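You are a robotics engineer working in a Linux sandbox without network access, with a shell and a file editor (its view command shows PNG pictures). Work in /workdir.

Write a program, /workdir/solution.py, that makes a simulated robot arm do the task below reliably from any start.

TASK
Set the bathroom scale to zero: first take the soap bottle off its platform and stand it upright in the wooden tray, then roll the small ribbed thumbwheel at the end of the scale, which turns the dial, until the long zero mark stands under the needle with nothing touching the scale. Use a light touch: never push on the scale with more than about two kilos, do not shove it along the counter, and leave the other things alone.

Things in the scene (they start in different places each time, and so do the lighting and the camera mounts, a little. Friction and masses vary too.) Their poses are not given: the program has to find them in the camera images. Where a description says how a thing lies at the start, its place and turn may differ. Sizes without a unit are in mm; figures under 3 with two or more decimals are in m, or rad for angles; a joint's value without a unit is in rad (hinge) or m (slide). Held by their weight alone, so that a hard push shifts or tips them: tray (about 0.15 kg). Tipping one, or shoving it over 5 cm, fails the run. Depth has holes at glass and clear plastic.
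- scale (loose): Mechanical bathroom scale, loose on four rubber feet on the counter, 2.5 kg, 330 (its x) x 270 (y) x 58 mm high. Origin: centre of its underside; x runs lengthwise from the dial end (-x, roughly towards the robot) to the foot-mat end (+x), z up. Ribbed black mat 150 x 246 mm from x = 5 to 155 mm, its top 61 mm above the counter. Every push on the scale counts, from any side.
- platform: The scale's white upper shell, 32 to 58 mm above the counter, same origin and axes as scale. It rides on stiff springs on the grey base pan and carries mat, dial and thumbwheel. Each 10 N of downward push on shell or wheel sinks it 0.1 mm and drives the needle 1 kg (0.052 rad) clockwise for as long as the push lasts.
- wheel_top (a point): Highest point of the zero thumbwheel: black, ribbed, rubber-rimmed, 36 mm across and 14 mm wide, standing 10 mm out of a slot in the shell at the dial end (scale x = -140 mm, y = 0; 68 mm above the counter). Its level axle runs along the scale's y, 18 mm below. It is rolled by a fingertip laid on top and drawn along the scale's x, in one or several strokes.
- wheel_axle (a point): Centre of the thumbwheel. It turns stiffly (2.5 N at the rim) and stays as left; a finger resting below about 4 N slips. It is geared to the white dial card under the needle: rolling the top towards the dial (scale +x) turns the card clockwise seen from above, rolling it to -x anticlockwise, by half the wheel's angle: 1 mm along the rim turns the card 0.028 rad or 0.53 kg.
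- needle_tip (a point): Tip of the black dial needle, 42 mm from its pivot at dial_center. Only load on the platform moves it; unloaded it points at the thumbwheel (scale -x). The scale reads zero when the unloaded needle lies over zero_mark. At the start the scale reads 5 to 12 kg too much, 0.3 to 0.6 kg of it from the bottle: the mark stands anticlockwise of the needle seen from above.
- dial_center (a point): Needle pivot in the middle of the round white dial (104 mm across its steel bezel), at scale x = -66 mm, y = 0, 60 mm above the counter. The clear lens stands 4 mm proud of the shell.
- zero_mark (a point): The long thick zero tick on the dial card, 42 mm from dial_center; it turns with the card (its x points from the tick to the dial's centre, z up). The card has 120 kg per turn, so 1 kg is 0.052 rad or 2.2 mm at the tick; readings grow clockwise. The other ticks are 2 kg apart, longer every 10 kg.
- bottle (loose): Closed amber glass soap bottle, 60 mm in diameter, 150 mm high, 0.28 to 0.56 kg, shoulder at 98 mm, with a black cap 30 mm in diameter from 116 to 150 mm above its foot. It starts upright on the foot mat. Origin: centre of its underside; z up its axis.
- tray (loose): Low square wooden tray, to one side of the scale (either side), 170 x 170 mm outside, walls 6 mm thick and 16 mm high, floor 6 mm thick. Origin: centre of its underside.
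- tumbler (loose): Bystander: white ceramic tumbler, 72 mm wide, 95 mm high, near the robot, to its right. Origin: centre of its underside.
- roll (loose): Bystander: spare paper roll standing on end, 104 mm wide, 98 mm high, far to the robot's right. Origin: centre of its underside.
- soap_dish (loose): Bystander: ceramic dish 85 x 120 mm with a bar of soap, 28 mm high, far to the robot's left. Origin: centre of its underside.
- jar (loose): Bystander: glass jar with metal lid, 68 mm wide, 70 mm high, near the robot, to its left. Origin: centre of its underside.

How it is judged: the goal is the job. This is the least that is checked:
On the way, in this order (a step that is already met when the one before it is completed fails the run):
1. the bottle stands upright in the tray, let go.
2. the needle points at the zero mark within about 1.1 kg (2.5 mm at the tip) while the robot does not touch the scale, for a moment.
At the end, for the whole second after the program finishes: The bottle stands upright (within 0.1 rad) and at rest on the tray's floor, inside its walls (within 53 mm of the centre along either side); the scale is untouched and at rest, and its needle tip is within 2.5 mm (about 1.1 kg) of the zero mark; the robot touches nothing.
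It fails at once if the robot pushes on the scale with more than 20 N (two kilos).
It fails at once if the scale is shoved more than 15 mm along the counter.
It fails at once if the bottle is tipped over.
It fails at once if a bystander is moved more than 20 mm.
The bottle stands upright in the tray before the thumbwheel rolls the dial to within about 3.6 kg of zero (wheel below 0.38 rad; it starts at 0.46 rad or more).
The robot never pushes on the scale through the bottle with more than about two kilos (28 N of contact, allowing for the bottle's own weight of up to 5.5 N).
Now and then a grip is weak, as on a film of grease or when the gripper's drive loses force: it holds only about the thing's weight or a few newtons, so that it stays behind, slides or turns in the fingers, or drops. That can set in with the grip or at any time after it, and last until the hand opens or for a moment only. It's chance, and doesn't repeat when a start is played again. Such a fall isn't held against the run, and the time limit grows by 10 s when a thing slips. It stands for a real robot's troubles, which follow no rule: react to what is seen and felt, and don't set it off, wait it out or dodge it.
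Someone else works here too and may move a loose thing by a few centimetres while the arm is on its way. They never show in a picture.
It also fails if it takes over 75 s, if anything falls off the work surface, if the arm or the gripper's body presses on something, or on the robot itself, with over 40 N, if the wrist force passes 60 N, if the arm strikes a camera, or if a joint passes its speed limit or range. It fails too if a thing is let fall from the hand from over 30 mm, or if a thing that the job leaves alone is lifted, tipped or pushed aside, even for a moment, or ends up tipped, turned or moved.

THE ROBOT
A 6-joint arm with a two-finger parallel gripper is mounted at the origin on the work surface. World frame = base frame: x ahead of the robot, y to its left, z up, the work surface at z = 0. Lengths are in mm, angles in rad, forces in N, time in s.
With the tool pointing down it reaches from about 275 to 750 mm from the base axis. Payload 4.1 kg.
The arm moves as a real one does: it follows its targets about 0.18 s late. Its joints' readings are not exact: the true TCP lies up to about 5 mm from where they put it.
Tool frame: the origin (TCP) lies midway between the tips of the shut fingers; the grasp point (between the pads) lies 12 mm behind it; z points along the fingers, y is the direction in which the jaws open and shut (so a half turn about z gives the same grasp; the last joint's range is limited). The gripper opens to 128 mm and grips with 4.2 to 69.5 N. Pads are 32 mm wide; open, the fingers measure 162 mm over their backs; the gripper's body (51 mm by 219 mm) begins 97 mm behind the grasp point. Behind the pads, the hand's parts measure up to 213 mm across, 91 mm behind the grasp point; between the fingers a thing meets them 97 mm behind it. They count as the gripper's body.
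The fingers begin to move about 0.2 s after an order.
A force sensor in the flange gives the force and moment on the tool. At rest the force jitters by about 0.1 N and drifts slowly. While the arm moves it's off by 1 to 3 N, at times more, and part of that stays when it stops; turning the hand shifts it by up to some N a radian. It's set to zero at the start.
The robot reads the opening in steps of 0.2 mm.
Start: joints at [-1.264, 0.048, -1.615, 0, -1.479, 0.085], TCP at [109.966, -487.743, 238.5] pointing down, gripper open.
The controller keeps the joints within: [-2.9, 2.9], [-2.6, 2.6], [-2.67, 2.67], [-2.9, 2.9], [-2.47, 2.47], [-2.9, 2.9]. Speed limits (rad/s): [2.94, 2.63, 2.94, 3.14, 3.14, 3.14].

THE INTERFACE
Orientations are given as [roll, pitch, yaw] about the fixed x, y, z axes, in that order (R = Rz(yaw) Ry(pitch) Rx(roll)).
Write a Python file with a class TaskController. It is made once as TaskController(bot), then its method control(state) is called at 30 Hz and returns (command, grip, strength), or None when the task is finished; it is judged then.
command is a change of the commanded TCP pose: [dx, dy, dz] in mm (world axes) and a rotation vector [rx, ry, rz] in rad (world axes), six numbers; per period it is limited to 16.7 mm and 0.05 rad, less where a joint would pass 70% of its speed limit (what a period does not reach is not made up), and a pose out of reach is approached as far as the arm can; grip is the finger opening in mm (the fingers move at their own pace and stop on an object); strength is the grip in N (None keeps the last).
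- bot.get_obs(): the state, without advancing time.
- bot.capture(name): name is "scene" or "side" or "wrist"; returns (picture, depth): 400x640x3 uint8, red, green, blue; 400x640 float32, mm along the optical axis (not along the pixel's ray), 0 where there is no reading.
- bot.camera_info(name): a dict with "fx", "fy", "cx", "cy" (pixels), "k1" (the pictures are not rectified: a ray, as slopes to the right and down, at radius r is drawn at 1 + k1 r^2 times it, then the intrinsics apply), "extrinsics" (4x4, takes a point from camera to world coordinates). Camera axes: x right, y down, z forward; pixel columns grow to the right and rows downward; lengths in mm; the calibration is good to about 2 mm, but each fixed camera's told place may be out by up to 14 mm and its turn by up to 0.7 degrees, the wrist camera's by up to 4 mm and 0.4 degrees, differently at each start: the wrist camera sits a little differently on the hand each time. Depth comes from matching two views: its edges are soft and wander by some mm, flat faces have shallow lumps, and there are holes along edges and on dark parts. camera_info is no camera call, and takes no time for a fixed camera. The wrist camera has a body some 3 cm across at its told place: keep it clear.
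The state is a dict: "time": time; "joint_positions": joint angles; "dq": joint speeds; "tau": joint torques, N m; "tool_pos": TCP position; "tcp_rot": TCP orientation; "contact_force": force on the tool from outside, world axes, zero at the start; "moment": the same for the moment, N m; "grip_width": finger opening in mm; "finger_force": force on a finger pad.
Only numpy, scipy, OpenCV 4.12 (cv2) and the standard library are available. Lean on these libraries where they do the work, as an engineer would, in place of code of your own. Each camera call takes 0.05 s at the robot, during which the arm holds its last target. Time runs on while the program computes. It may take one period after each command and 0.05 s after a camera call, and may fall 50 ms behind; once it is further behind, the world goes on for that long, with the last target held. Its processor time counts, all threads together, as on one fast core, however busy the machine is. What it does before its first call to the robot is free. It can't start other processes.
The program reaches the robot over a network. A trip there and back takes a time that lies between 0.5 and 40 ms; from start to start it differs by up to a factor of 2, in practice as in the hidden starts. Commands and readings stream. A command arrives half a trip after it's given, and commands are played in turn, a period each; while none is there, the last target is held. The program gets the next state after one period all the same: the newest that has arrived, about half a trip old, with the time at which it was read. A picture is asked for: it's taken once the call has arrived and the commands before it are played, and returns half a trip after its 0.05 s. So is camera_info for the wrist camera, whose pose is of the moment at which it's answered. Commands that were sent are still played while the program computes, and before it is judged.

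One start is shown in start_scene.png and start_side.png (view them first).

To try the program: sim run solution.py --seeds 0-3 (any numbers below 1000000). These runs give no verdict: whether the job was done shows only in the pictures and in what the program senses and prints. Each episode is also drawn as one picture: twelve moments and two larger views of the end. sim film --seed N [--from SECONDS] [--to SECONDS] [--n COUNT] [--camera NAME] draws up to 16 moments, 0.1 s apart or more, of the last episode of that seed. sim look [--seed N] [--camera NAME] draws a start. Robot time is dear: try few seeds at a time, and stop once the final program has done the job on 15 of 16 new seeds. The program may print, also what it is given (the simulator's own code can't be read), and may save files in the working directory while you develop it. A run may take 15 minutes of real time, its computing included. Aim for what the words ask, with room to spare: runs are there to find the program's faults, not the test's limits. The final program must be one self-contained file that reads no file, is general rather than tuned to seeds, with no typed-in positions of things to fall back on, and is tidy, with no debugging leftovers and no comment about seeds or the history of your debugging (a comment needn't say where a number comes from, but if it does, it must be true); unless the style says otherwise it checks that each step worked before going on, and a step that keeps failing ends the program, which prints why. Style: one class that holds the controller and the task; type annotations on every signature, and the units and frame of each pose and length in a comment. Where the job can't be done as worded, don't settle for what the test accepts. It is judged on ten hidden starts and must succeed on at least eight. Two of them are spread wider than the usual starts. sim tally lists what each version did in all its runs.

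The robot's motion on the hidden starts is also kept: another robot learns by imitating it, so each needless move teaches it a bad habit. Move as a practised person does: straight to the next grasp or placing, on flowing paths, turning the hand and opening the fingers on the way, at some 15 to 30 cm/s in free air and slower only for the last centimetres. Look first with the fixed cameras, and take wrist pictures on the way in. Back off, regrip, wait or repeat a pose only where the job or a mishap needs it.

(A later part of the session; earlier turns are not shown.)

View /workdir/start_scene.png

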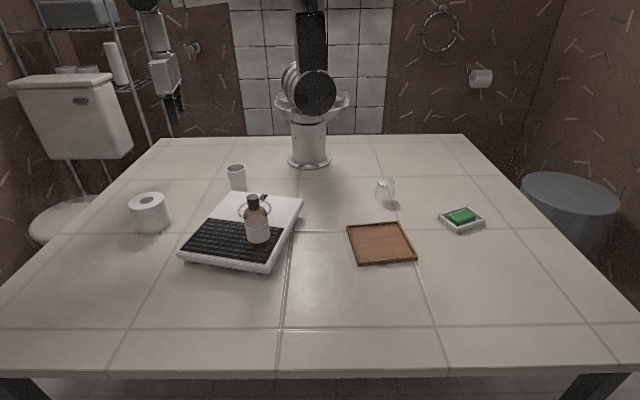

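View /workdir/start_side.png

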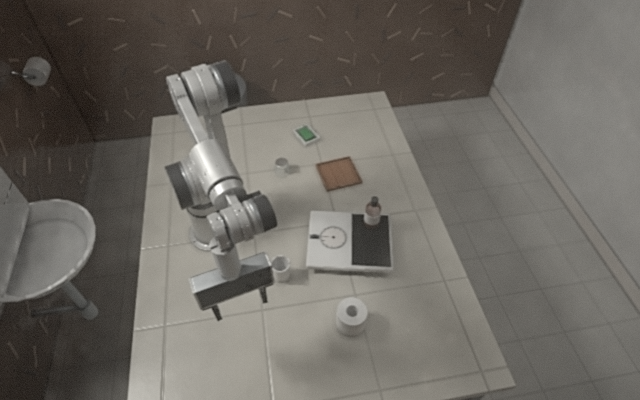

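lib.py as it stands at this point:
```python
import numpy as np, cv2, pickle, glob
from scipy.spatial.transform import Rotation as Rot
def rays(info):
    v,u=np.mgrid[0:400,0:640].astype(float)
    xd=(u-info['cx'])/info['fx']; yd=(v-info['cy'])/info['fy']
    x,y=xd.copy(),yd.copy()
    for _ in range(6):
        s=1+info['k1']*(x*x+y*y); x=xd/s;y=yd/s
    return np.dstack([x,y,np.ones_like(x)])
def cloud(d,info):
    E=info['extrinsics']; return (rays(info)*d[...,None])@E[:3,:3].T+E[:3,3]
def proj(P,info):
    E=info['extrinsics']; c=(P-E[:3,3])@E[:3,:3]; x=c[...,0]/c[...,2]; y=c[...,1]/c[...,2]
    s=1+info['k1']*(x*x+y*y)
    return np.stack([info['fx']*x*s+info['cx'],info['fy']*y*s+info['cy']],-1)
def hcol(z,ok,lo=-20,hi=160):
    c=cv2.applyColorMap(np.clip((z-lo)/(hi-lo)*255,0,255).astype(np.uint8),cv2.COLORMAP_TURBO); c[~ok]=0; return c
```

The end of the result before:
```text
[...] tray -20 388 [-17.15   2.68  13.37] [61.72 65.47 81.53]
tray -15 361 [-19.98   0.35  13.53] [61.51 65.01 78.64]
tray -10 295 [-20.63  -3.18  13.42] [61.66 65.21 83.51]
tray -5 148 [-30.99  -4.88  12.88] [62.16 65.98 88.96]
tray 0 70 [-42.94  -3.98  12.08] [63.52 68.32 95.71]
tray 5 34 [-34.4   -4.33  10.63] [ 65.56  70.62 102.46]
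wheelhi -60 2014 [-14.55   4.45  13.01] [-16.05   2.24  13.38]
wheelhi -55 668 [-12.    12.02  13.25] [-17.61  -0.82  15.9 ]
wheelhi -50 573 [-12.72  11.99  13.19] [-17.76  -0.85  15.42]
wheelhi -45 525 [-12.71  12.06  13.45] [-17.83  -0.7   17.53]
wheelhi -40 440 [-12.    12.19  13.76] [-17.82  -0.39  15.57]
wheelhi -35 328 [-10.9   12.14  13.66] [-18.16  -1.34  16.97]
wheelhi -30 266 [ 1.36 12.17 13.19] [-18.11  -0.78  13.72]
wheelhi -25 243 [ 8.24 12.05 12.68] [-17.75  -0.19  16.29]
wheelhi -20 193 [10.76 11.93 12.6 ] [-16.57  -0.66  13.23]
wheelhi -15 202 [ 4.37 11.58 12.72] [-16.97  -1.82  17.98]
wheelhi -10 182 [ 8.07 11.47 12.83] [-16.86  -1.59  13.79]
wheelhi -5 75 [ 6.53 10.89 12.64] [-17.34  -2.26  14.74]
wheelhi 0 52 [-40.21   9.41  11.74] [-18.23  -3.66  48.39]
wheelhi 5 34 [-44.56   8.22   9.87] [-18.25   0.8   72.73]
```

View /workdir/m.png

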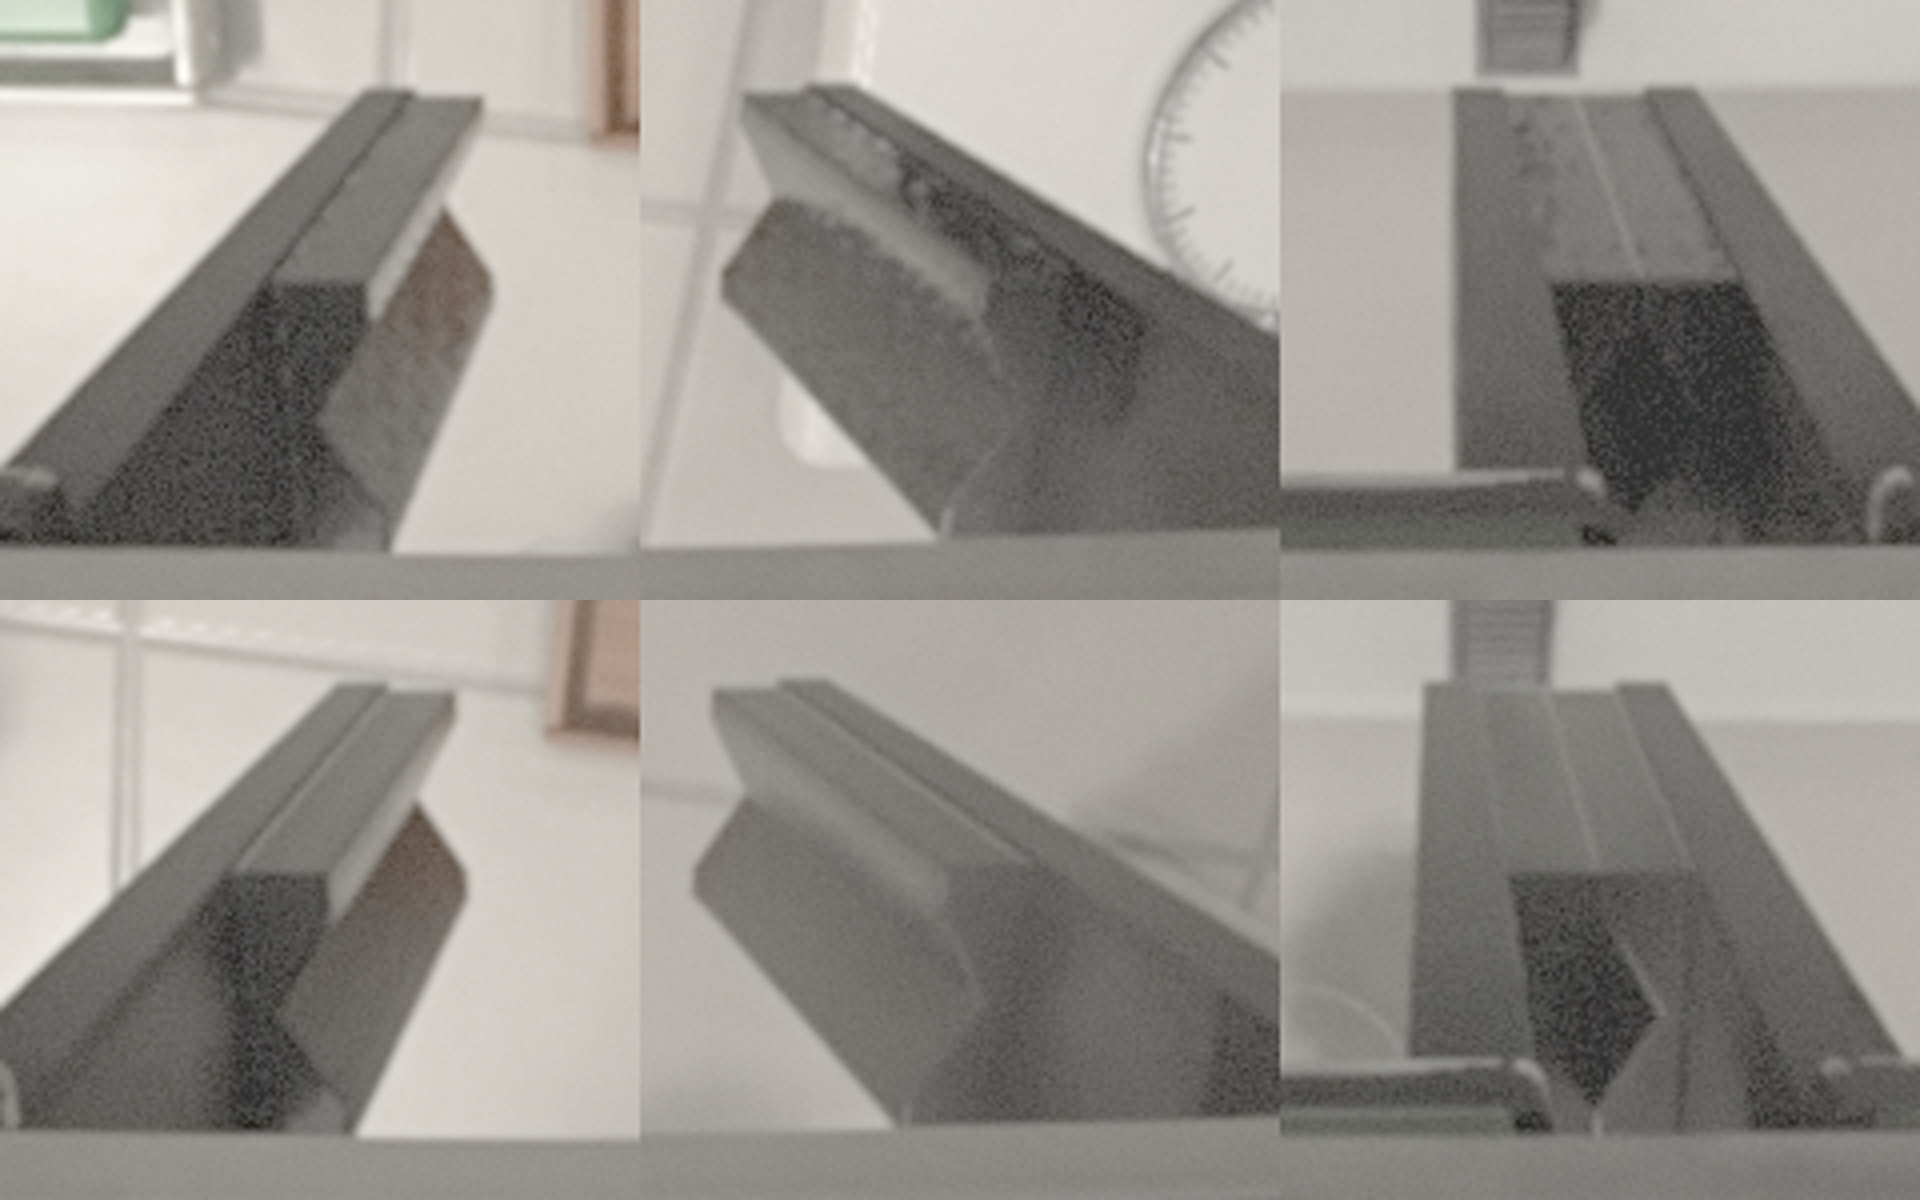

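```bash
cd /workdir; cat > an1.py <<'E'
from lib import *
np.set_printoptions(precision=2,suppress=True,linewidth=200)
rows=[];pol=[]
for j,f in enumerate(sorted(glob.glob('data/p1*'))):
    d=pickle.load(open(f,'rb')); r=[]
    for p in d['pics']:
        if p['n']!='wrist' or p['tag']=='start': continue
        P=cloud(p['dp'],p['info']); ok=p['dp']>0; z=P[...,2]
        tab=np.median(z[ok&(abs(z)<15)]); sh=z[ok&(abs(z-58)<8)&(p['im'].mean(2)>100)]; sh=np.median(sh)
        cap=ok&(abs(z-211)<8)&(p['dp']>200)
        s=''
        if cap.sum()>200:
            zc=np.median(z[cap]); cap&=abs(z-zc)<2.5; s=f"cap {zc:.1f} {cap.sum()} {P[cap].mean(0)} {cv2.minEnclosingCircle(P[cap][:,:2].astype(np.float32))}"
        # hub
        c0=d['pics'][-2]['o0']['tool_pos'][:2]+[74,8]
        g=np.arange(-70,70.1,.5); X,Y=np.meshgrid(c0[0]+g,c0[1]+g); uv=proj(np.dstack([X,Y,X*0+sh+3]),p['info']).astype(np.float32)
        top=cv2.remap(p['im'].mean(2).astype(np.float32),uv[...,0],uv[...,1],cv2.INTER_LINEAR)
        rr=np.hypot(*np.mgrid[-50:51,-50:51])/2; sc=cv2.matchTemplate(top,(rr>6).astype(np.float32),cv2.TM_CCOEFF_NORMED); _,mx,_,l=cv2.minMaxLoc(sc)
        hub=np.array([X[l[1]+50,l[0]+50],Y[l[1]+50,l[0]+50]])
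        print(p['tag'],f"tab {tab:.1f} shell {sh:.1f} hub {hub} {mx:.2f}",s,'v',(p['o1']['tool_pos']-p['o0']['tool_pos']),(p['o2']['tool_pos']-p['o1']['tool_pos']))
        if p['tag'].startswith('bottle'): r.append(hcol(z,ok,-10,250))
        if p['tag'] in('wheel','wheelhi'):
            A,R=np.meshgrid(np.radians(np.arange(0,360,.25)),np.arange(0,60,.25)); uv=proj(np.dstack([hub[0]+R*np.cos(A),hub[1]+R*np.sin(A),A*0+sh+3]),p['info']).astype(np.float32)
            pol.append(cv2.remap(p['im'][...,::-1],uv[...,0],uv[...,1],cv2.INTER_LINEAR))
    rows.append(np.hstack(r))
cv2.imwrite('m.png',np.vstack(rows));cv2.imwrite('m2.png',np.vstack(pol))
E
python3 an1.py
```

View /workdir/m.png

View /workdir/m2.png

```text
bottle_mov tab 1.5 shell 60.0 hub [514.48 -78.25] 0.85  v [11.91  8.64  0.44] [0. 0. 0.]
bottle_mov tab 1.5 shell 60.3 hub [515.98 -85.75] 0.88 cap 212.3 1800 [668.14 -78.7  212.32] ((556.1237182617188, -102.9986801147461), 136.23898315429688) v [8.95 6.46 0.36] [1.24 0.94 0.04]
bottle tab 1.2 shell 60.5 hub [509.98 -90.75] 0.89 cap 212.4 1327 [664.55 -85.95 212.49] ((637.7101440429688, -26.967914581298828), 79.27532958984375) v [0.13 0.08 0.07] [0.01 0.01 0.  ]
tray_mov tab 1.0 shell 59.8 hub [505.98 -79.75] 0.88 cap 211.6 1455 [658.9  -73.   211.75] ((591.8446044921875, -12.395355224609375), 152.01266479492188) v [-5.36 13.58 -0.4 ] [0. 0. 0.]
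tray tab 1.4 shell 59.6 hub [537.48 -47.25] 0.39  v [-0.08  0.17  0.01] [-0.01  0.04 -0.01]
wheelhi_mov tab -0.9 shell 56.5 hub [ 506.98 -102.25] 0.82  v [ -4.28 -12.88  -3.17] [-0.62 -1.78 -0.46]
wheelhi tab 1.4 shell 59.0 hub [509.98 -90.75] 0.87  v [-0.11 -0.12 -0.09] [-0.   -0.02  0.01]
wheel_mov tab -6.4 shell 51.5 hub [510.98 -90.75] 0.86  v [ 0.79 -0.13 -7.13] [ 0.01  0.01 -1.35]
wheel tab 1.4 shell 59.2 hub [510.48 -90.75] 0.81  v [ 0.02 -0.   -0.03] [ 0.02 -0.   -0.  ]
bottle_mov tab 1.9 shell 58.8 hub [521.84 299.14] 0.85  v [ 7.83 12.3   0.35] [0. 0. 0.]
bottle_mov tab 2.1 shell 60.1 hub [524.84 292.64] 0.86 cap 211.8 1554 [622.09 334.45 211.88] ((519.175537109375, 257.4031677246094), 161.2744140625) v [5.62 8.82 0.23] [0.76 1.22 0.02]
bottle tab 1.5 shell 60.5 hub [521.34 285.64] 0.86 cap 212.5 1262 [620.62 328.79 212.55] ((576.7586669921875, 345.75323486328125), 174.67774963378906) v [0.12 0.08 0.08] [0.01 0.   0.  ]
tray_mov tab 1.8 shell 59.2 hub [536.34 316.64] 0.37 cap 211.1 1384 [617.41 312.32 211.23] ((609.9620361328125, 157.42657470703125), 173.62770080566406) v [ -1.28 -14.64  -0.35] [-0.18 -2.09  0.02]
tray tab 1.7 shell 58.9 hub [571.84 242.64] 1.00  v [-0.01 -0.12  0.03] [-0.01 -0.03  0.01]
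wheelhi_mov tab -0.4 shell 56.8 hub [515.84 298.14] 0.84  v [-4.17 12.88 -2.27] [-0.6   1.81 -0.33]
wheelhi tab 1.5 shell 59.6 hub [521.34 285.64] 0.84  v [-0.06  0.15  0.02] [-0.01  0.03 -0.01]
wheel_mov tab -6.4 shell 51.8 hub [521.84 286.14] 0.84  v [ 0.53  0.42 -8.67] [0. 0. 0.]
wheel tab 1.4 shell 59.4 hub [521.34 286.14] 0.53  v [0.03 0.05 0.  ] [0. 0. 0.]
```

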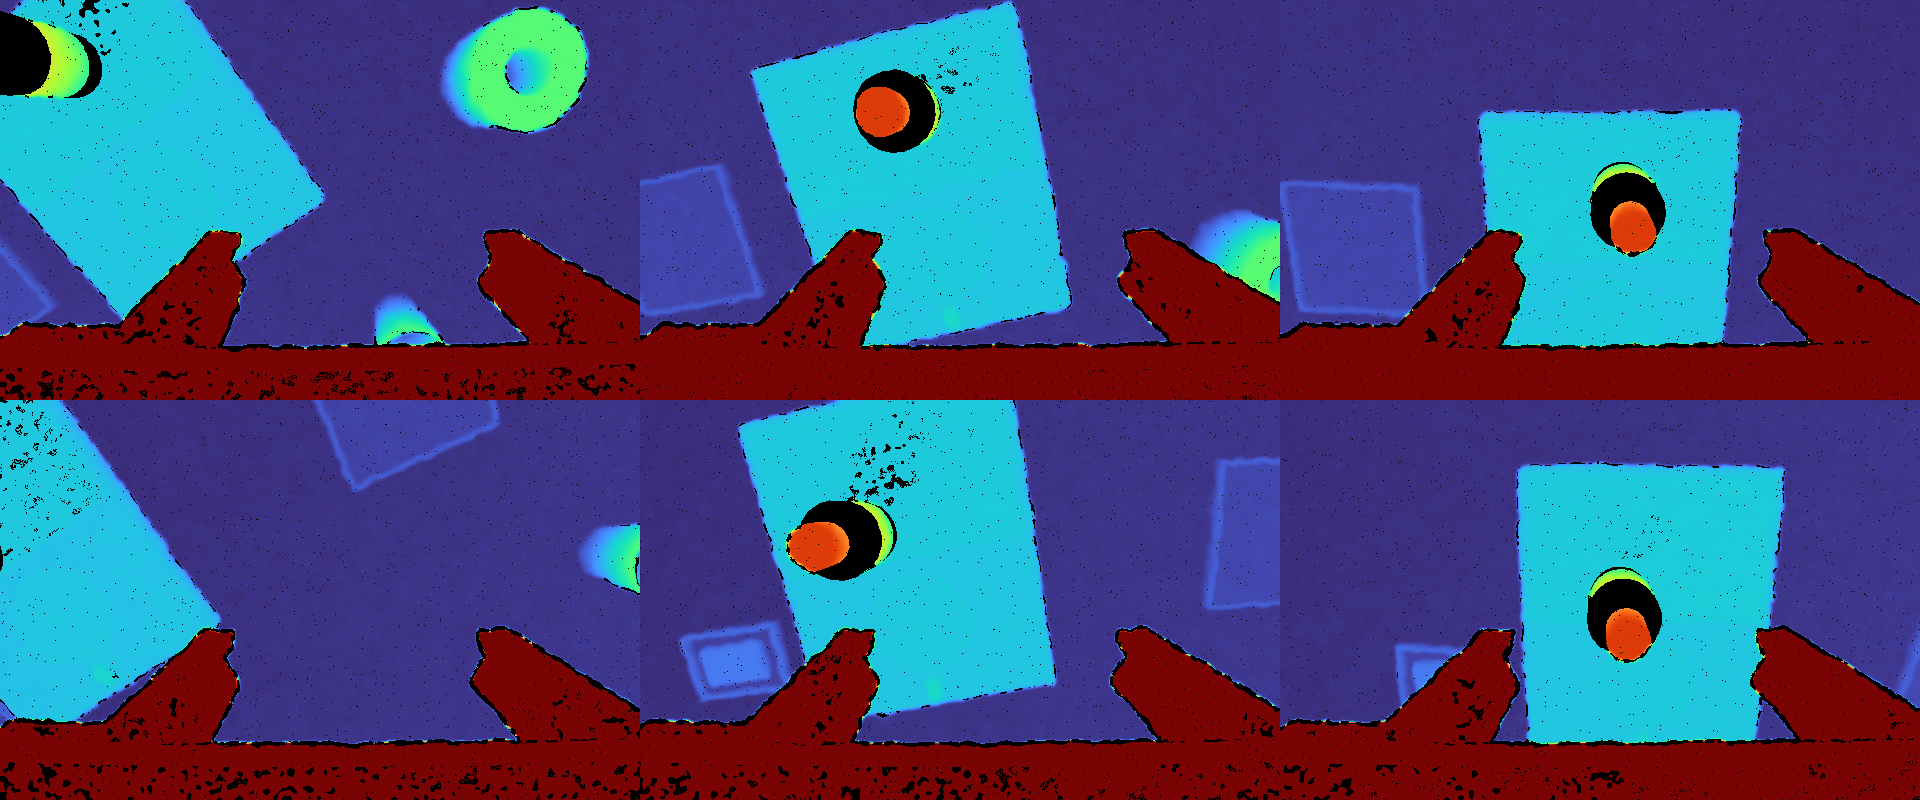

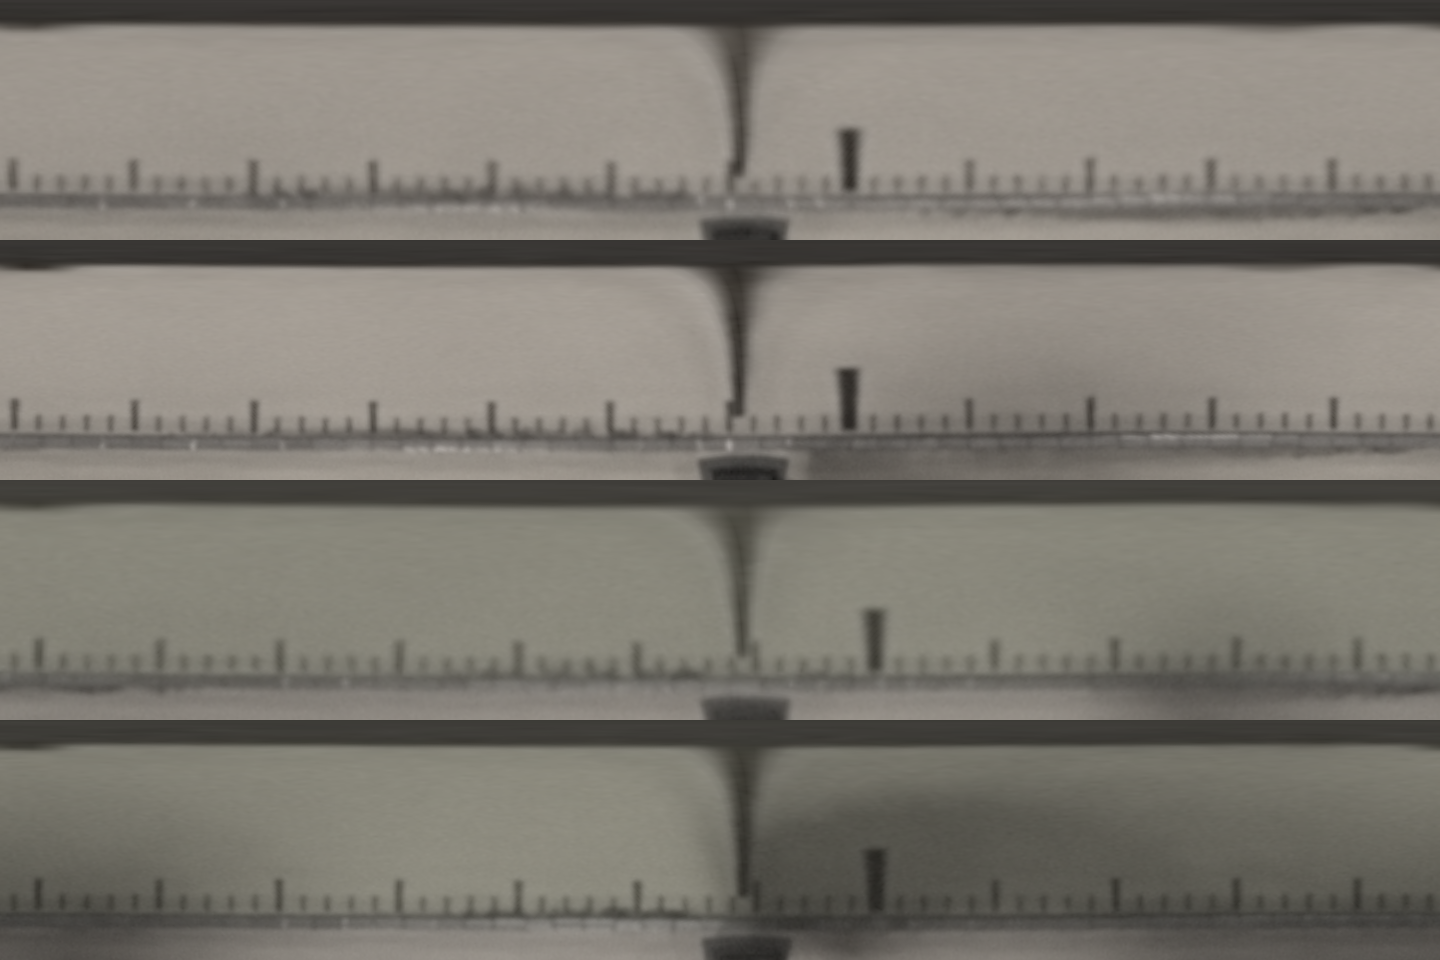

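```bash
cd /workdir; cat > solution.py <<'E'
"""Zero a bathroom scale: move the soap bottle to the tray, then roll the thumbwheel.

Lengths are in mm, angles in rad, forces in N and times in s. Poses are in the world
(robot base) frame unless a comment names another one. The tool always points down, so
its pose is a TCP position and a yaw about world z.
"""
from collections.abc import Callable, Generator, Sequence
from typing import Any

import cv2
import numpy as np
from scipy import ndimage
from scipy.spatial.transform import Rotation

Steps = Generator[None, None, Any]  # a task step; it yields once per control period
View = dict[str, Any]               # a picture with its point cloud, see _look

DT = 1 / 30              # control period, s
CAPTURE_TIME = 0.05      # s; the picture is taken at the start of this time
UP = np.array([0.0, 0.0, 1.0])

# The things, mm. Heights are above the counter unless stated.
SHELL_TOP = 58.0
MAT_TOP = 61.0
DIAL_X = -66.0           # dial centre, scale frame
DIAL_ABOVE_SHELL = 3.0   # between card and needle
WHEEL_FROM_DIAL = 74.0   # along the unloaded needle
WHEEL_ABOVE_SHELL = 10.0
ROLL_PER_RAD = 36.0      # mm along the wheel's rim per rad of the dial card
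BOTTLE_HEIGHT = 150.0    # above its foot
CAP_RADIUS = 15.0
TRAY_SIZE = 170.0
TRAY_FLOOR = 6.0

# The hand, mm.
OPEN = 128.0
PAD_FRONT = 13.0         # front face of the fingers, tool x
GRASP_HEIGHT = 58.0      # TCP above the bottle's foot
GRIP_FORCE = 35.0        # N

SPEED = 280.0            # mm/s
ACCEL = 700.0            # mm/s^2


class TaskController:
    def __init__(self, bot: Any) -> None:
        self.bot = bot
        self.state: dict[str, Any] = bot.get_obs()
        self.target = np.array(self.state["tool_pos"], float)
        self.yaw = float(self.state["tcp_rot"][2])
        self.velocity = np.zeros(3)
        self.opening = OPEN
        self.cameras = {name: bot.camera_info(name) for name in ("scene", "side", "wrist")}
        self.rays = {name: self._pixel_rays(info) for name, info in self.cameras.items()}
        self.mount = np.linalg.inv(self._tool_pose(self.state)) @ self.cameras["wrist"]["extrinsics"]
        self.task = self._run()

    def control(self, state):
        self.state = state
        target, yaw = self.target.copy(), self.yaw
        try:
            next(self.task)
        except StopIteration:
            return None
        except RuntimeError as error:
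            print(f"Giving up: {error}")
            return None
        self.velocity = (self.target - target) / DT
        return np.r_[self.target - target, 0.0, 0.0, self.yaw - yaw], self.opening, GRIP_FORCE

    def _run(self):
        self._centre_wrist_camera()
        centre, yaw, foot, tray = self._survey(self._look("scene"))
        print("survey", centre, yaw, foot, tray, self.mount[:3,3])
        over = foot + (BOTTLE_HEIGHT + 50) * UP
        yield from self._move([over, foot + GRASP_HEIGHT * UP], yaw=yaw, radius=80,
                              until=lambda: np.linalg.norm((self.target - over)[:2]) < 100)
        foot = self._find_bottle(self._look("wrist"), foot); print('foot', foot)
        over = foot + (BOTTLE_HEIGHT + 50) * UP
        yield from self._move([over, foot + GRASP_HEIGHT * UP], yaw=yaw, radius=80,
                              until=lambda: self.target[2] < foot[2] + BOTTLE_HEIGHT + 10)
        foot = self._find_bottle(self._look("wrist"), foot); print('foot', foot)
        yield from self._move([np.r_[foot[:2], foot[2] + 110], foot + GRASP_HEIGHT * UP], yaw=yaw)
        self.opening = 0.0
        yield from self._wait(0.8)
        self._look("wrist")
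        lifted = self.target + 28 * UP
        place = np.r_[tray, foot[2] - MAT_TOP + TRAY_FLOOR + GRASP_HEIGHT]
        z0 = self.target[2]
        path = [lifted, np.r_[tray, lifted[2]], place + 5 * UP]
        yield from self._move(path, radius=60, until=lambda: self.state["tool_pos"][2] > z0 + 12)
        self._look("wrist")
        yield from self._move(path[1:], radius=60, until=lambda: np.linalg.norm(self.target[:2] - tray) < 100)
        self._look("wrist")
        yield from self._move(path[1:], radius=60)
        yield from self._wait(0.4)
        f0 = self.state["contact_force"][2]
        while self.state["contact_force"][2] - f0 < 4 and self.target[2] > place[2] - 8:
            self.target = self.target - 8 * DT * UP
            yield
        yield from self._wait(0.5)
        self.opening = 95.0
        yield from self._wait(0.4)
        axis = np.array([np.cos(yaw), np.sin(yaw), 0.0])
        dial = np.r_[centre, SHELL_TOP] + DIAL_X * axis
        wheel = dial - WHEEL_FROM_DIAL * axis + WHEEL_ABOVE_SHELL * UP
        path = [np.r_[tray, 200], np.r_[wheel[:2], 170], wheel + 15 * UP]
        yield from self._move(path, radius=60, until=lambda: self.state["tool_pos"][2] > 160)
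        print('foot', self._find_bottle(self._look("wrist"), np.r_[tray, 6]))
        self.opening = 0.0
        yield from self._move(path[1:], radius=80, until=lambda: np.linalg.norm((self.target - wheel)[:2]) < 15)
        dial, needle, mark = self._read_dial(self._look("wrist"), dial); print(dial, needle, mark)
        yaw = needle - np.pi
        axis = np.array([np.cos(yaw), np.sin(yaw), 0.0])
        roll = (mark - needle) * ROLL_PER_RAD
        wheel = dial - (WHEEL_FROM_DIAL + roll / 2) * axis + WHEEL_ABOVE_SHELL * UP
        yield from self._move([wheel + 6 * UP], yaw=yaw)
        yield from self._wait(0.5)
        print(self._read_dial(self._look("wrist"), dial), wheel)
        f0 = self.state["contact_force"][2]
        while self.state["contact_force"][2] - f0 < 1.0 and self.target[2] > wheel[2] - 9:
            self.target = self.target - 3 * DT * UP
            yield
        yield from self._wait(0.5)
        for k in range(45):
            self.target = self.target + UP * DT * 0.1 * (self.state["contact_force"][2] - f0 - 8)
            yield
        for k in range(45):
            self.target = self.target + UP * DT * 0.1 * (self.state["contact_force"][2] - f0 - 8) + axis * roll / 45
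            yield
        yield from self._wait(0.5)
        print(self._read_dial(self._look("wrist"), dial))
        yield from self._move([self.target + 15 * UP])
        yield from self._wait(0.3)
        print(self._read_dial(self._look("wrist"), dial))

    # Motion

    def _wait(self, seconds: float) -> Steps:
        for _ in range(round(seconds / DT)):
            yield

    def _move(self, points, yaw=None, radius=40.0, speed=SPEED, until=None):
        start_speed = float(np.linalg.norm(self.velocity))
        lead = [self.target + 0.08 * self.velocity] if start_speed > 20 else []
        path = self._round_corners(np.array([self.target, *lead, *points]), radius)
        along = np.r_[0.0, np.cumsum(np.linalg.norm(np.diff(path, axis=0), axis=1))]
        grid = np.linspace(0.0, max(along[-1], 1e-6), int(along[-1]) + 3)
        path = np.column_stack([np.interp(grid, along, axis) for axis in path.T])
        bend = np.linalg.norm(np.gradient(np.gradient(path, grid, axis=0), grid, axis=0), axis=1)
        bend = ndimage.uniform_filter1d(bend, 9)
        squared = np.minimum(speed ** 2, 2 * ACCEL / np.maximum(bend, 1e-6))
        squared[0], squared[-1] = start_speed ** 2, 0.0
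        ramp = 2 * ACCEL * grid
        squared = np.minimum.accumulate(squared - ramp) + ramp
        squared = np.minimum.accumulate((squared + ramp)[::-1])[::-1] - ramp
        speeds = np.sqrt(np.maximum(squared, 0.0))
        times = np.r_[0.0, np.cumsum(2 * np.diff(grid) / np.maximum(speeds[1:] + speeds[:-1], 1e-6))]
        start_yaw, turn = self.yaw, 0.0 if yaw is None else yaw - self.yaw
        for time in np.arange(DT, times[-1] + DT, DT):
            if until is not None and until():
                return True
            self.target = np.array([np.interp(time, times, axis) for axis in path.T])
            share = min(np.interp(time, times, grid) / (0.75 * grid[-1]), 1.0)
            self.yaw = start_yaw + turn * np.sin(share * np.pi / 2)
            yield
        self.velocity = np.zeros(3)
        return False

    @staticmethod
    def _round_corners(points, radius):
        lengths = np.maximum(np.linalg.norm(np.diff(points, axis=0), axis=1), 1e-6)
        room = lengths / 2
        room[[0, -1]] = lengths[[0, -1]] * 0.75
        t = np.linspace(0.0, 1.0, 40)[:, None]
        pieces = [points[:1]]
        for i in range(1, len(points) - 1):
            before = (points[i - 1] - points[i]) * min(radius, room[i - 1]) / lengths[i - 1]
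            after = (points[i + 1] - points[i]) * min(radius, room[i], 2 * room[i - 1]) / lengths[i]
            pieces.append(points[i] + (1 - t) ** 2 * before + t ** 2 * after)
        return np.vstack([*pieces, points[-1:]])

    # Cameras

    @staticmethod
    def _tool_pose(state):
        pose = np.eye(4)
        pose[:3, :3] = Rotation.from_euler("xyz", state["tcp_rot"]).as_matrix()
        pose[:3, 3] = state["tool_pos"]
        return pose

    @staticmethod
    def _pixel_rays(info):
        rows, columns = np.mgrid[:400, :640].astype(np.float32)
        x, y = (columns - np.float32(info["cx"])) / np.float32(info["fx"]), (rows - np.float32(info["cy"])) / np.float32(info["fy"])
        stretch = np.ones_like(x)
        for _ in range(4):
            stretch = 1 + np.float32(info["k1"]) * (x * x + y * y) / stretch ** 2
        return np.dstack([x / stretch, y / stretch, np.ones_like(x)])

    def _look(self, name):
        before = self.bot.get_obs()
        picture, depth = self.bot.capture(name)
        self.state = after = self.bot.get_obs()
        late = np.clip(CAPTURE_TIME / max(after["time"] - before["time"], 1e-6), 0.0, 1.0)
        tool = late * self._tool_pose(before) + (1 - late) * self._tool_pose(after)
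        pose = tool @ self.mount if name == "wrist" else self.cameras[name]["extrinsics"]
        points = cv2.transform(self.rays[name] * depth[..., None], pose[:3])
        points[depth <= 0] = np.nan
        return {"name": name, "picture": picture, "depth": depth, "points": points, "pose": pose, "tool": tool}

    def _sample(self, view, points):
        info, pose = self.cameras[view["name"]], view["pose"]
        local = (points - pose[:3, 3]) @ pose[:3, :3]
        slopes = local[..., :2] / local[..., 2:]
        slopes *= 1 + info["k1"] * np.sum(slopes ** 2, axis=-1, keepdims=True)
        pixels = slopes * (info["fx"], info["fy"]) + (info["cx"], info["cy"])
        grey = cv2.cvtColor(view["picture"], cv2.COLOR_RGB2GRAY).astype(np.float32)
        return cv2.remap(grey, pixels.astype(np.float32), None, cv2.INTER_LINEAR, borderMode=cv2.BORDER_REPLICATE)

    @staticmethod
    def _largest_blob(mask):
        count, labels, stats, _ = cv2.connectedComponentsWithStats(mask.astype(np.uint8))
        return labels == 1 + np.argmax(stats[1:, cv2.CC_STAT_AREA]) if count > 1 else mask

    def _centre_wrist_camera(self):
        view = self._look("wrist")
        x, y, z = cv2.transform(view["points"], np.linalg.inv(view["tool"])[:3]).transpose(2, 0, 1)
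        pads = (z > -50) & (z < -20) & (abs(x) < 25)
        fronts, insides = [], []
        for side in (-1, 1):
            finger = pads & (abs(side * y - 70) < 20)
            fronts.append(np.percentile(x[finger], 90))
            insides.append(side * np.percentile(side * y[finger], 10))
        print('fingers', fronts, insides)
        self.mount[:2, 3] -= (np.mean(fronts) - PAD_FRONT, np.mean(insides))

    def _survey(self, view):
        x, y, z = view["points"].transpose(2, 0, 1)
        area = (x > 200) & (np.hypot(x, y) < 950) & (abs(y) < 600)
        counter = view["points"][area & (abs(z) < 45)][::7].astype(float)
        design = np.c_[counter[:, :2], np.ones(len(counter))]
        plane = np.array([0.0, 0.0, np.median(counter[:, 2])])
        for band in (20, 10, 6):
            near = abs(counter[:, 2] - design @ plane) < band
            plane = np.linalg.lstsq(design[near], counter[near, 2], rcond=None)[0]
        height = z - (plane[0] * x + plane[1] * y + plane[2])
        top = self._largest_blob(area & (abs(height - SHELL_TOP) < 11))
        centre, size, angle = cv2.minAreaRect(view["points"][top][:, :2].copy())
        yaw = (np.radians(angle + (90 if size[0] < size[1] else 0)) + np.pi / 2) % np.pi - np.pi / 2
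        cap = (abs(height - MAT_TOP - 136) < 20) & (np.hypot(x - centre[0], y - centre[1]) < 220)
        face = np.median(view["points"][cap][:, :2], axis=0)
        sight = face - view["pose"][:2, 3]
        foot = np.r_[face + 0.6 * CAP_RADIUS * sight / np.linalg.norm(sight), MAT_TOP]
        hsv = cv2.cvtColor(view["picture"], cv2.COLOR_RGB2HSV)
        wood = self._largest_blob(area & (abs(height - 5) < 20) & (hsv[..., 1] > 80) & (hsv[..., 0] < 22))
        tray = cv2.minAreaRect(view["points"][wood][:, :2].copy())[0]
        return np.array(centre), yaw, foot, np.array(tray)

    def _find_bottle(self, view, foot):
        x, y, z = view["points"].transpose(2, 0, 1)
        near = (np.hypot(x - foot[0], y - foot[1]) < 90) & (abs(z - foot[2] - BOTTLE_HEIGHT) < 12)
        cap = view["points"][self._largest_blob(near)]
        level = np.percentile(cap[:, 2], 70)
        top = cap[abs(cap[:, 2] - level) < 1.5]
        return np.r_[top[:, :2].mean(axis=0), level - BOTTLE_HEIGHT]

    def _read_dial(self, view, dial):
        x, y, z = view["points"][::2, ::2].transpose(2, 0, 1)
        shell = float(np.median(z[(np.hypot(x - dial[0], y - dial[1]) < 75) & (abs(z - SHELL_TOP) < 12)]))
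        level = shell + DIAL_ABOVE_SHELL
        offsets = np.arange(-100.0, 101.0)
        gx, gy = np.meshgrid(dial[0] + offsets, dial[1] + offsets)
        flat = np.log(self._sample(view, np.dstack([gx, gy, np.full_like(gx, level)])) + 5)
        template = (np.hypot(*np.mgrid[-16:17, -16:17]) > 6).astype(np.float32)
        _, score, _, (column, row) = cv2.minMaxLoc(cv2.matchTemplate(flat, template, cv2.TM_CCOEFF_NORMED))
        hub = np.array([gx[row + 16, column + 16], gy[row + 16, column + 16], level])
        angles = np.arange(720) * np.pi / 360
        radii = np.arange(0.0, 47.0, 0.5)
        spokes = np.c_[np.cos(angles), np.sin(angles), np.zeros(720)]
        for _ in range(2):
            inner = self._sample(view, hub + radii[:21, None, None] * spokes[::10])
            dark, light = np.median(inner[:6]), np.median(inner[-2:])
            edge = 0.5 * np.clip((light - inner) / (light - dark), 0, 1).sum(axis=0)
            plain = abs(edge - np.median(edge)) < 1.2
            hub[:2] += np.linalg.lstsq(np.c_[spokes[::10, :2], np.ones(72)][plain], edge[plain], rcond=None)[0][:2]
        polar = self._sample(view, hub + radii[:, None, None] * spokes)

        def ink(inner, outer):
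            ring = polar[(radii >= inner) & (radii <= outer)].mean(axis=0)
            return 1 - ring / ndimage.grey_closing(ring, 41, mode="wrap")

        def peak(profile, blur):
            return angles[np.argmax(ndimage.gaussian_filter1d(profile, blur, mode="wrap"))]

        needle = peak(ink(16, 30), 3)
        rough = peak(ink(33, 46) - 0.7 * ink(24, 30), 3)
        ticks = ink(41, 44) * (abs(np.sin(angles - needle)) > 0.15)
        phase = peak(np.tile(ticks.reshape(12, 60).sum(axis=0), 12), 2)
        mark = phase + np.round((rough - phase) / (np.pi / 6)) * np.pi / 6
        print('   dial score', round(score,2), 'rough', rough, 'kg', (mark-needle)/0.05236)
        return np.r_[hub[:2], shell], needle, mark
E
cat > harness.py <<'E'

import pickle as _pk
_Base = TaskController
class TaskController(_Base):
    def __init__(s, bot):
        s._log=[]; s._views=[]
        super().__init__(bot)
    def _look(s, name):
        v=super()._look(name); s._views.append(dict(v, points=None, time=s.state['time'])); return v
    def control(s, st):
        try: r=super().control(st)
        except Exception:
            import traceback; print(traceback.format_exc()); r=None
        s._log.append((st, s.target.copy(), s.yaw, s.opening))
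        if r is None:
            for n in ('wrist',): s._look(n)
            e=s.cameras['scene']['extrinsics'][:3,3]; name=f"data/r_{e[0]:.1f}_{e[1]:.1f}.pkl"
            _pk.dump(dict(log=s._log,views=s._views,cameras=s.cameras,mount=s.mount),open(name,'wb')); print(name)
        return r
E
cat solution.py harness.py > dev.py; sim run dev.py --seeds 0
```

```text
seed 0: ran (20.36 s, 0.05 s of it while the program computed)
  peaks (forces smoothed over 0.04 s; joint_speed as a share of its limit): {'wrist_N': 12.97, 'joint_speed': 0.23}
  printed:
    fingers [np.float32(11.765577), np.float32(11.787747)] [np.float32(-62.44735), np.float32(66.28156)]
    survey [574.8104248  -79.65432739] 0.11234470157093601 [668.96392974 -84.02143152  61.        ] [544.7076416  232.41525269] [  74.6027084   -21.99498446 -193.91581485]
    foot [663.21436  -84.991554  61.966568]
    foot [664.21216  -84.421684  62.511566]
    foot [546.0457    232.81119     7.4838257]
       dial score 0.89 rough 3.70882466048795 kg 8.833312677205825
    [510.84694298 -90.55326726  58.89881897] 3.2550390549694246 3.7175513067479216
       dial score 0.88 rough 3.70882466048795 kg 8.833312677205825
    (array([511.28577353, -88.50270062,  59.99626923]), np.float64(3.2550390549694246), np.float64(3.7175513067479216)) [429.05092084 -99.8727468   68.89881897]
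       dial score 0.87 rough 3.2724923474893677 kg 1.8333290462125273
    (array([511.41478885, -88.73111485,  59.92384338]), np.float64(3.1852258848896517), np.float64(3.2812189937493397))
       dial score 0.88 rough 3.2812189937493397 kg 0.6666651077136571
    (array([511.45379496, -88.6512465 ,  59.90473175]), np.float64(3.2463124087094526), np.float64(3.2812189937493397))
    data/r_1302.8_15.8.pkl
seed 0 drawn, picture: /workdir/pics/film_5_0.png
1 run
```

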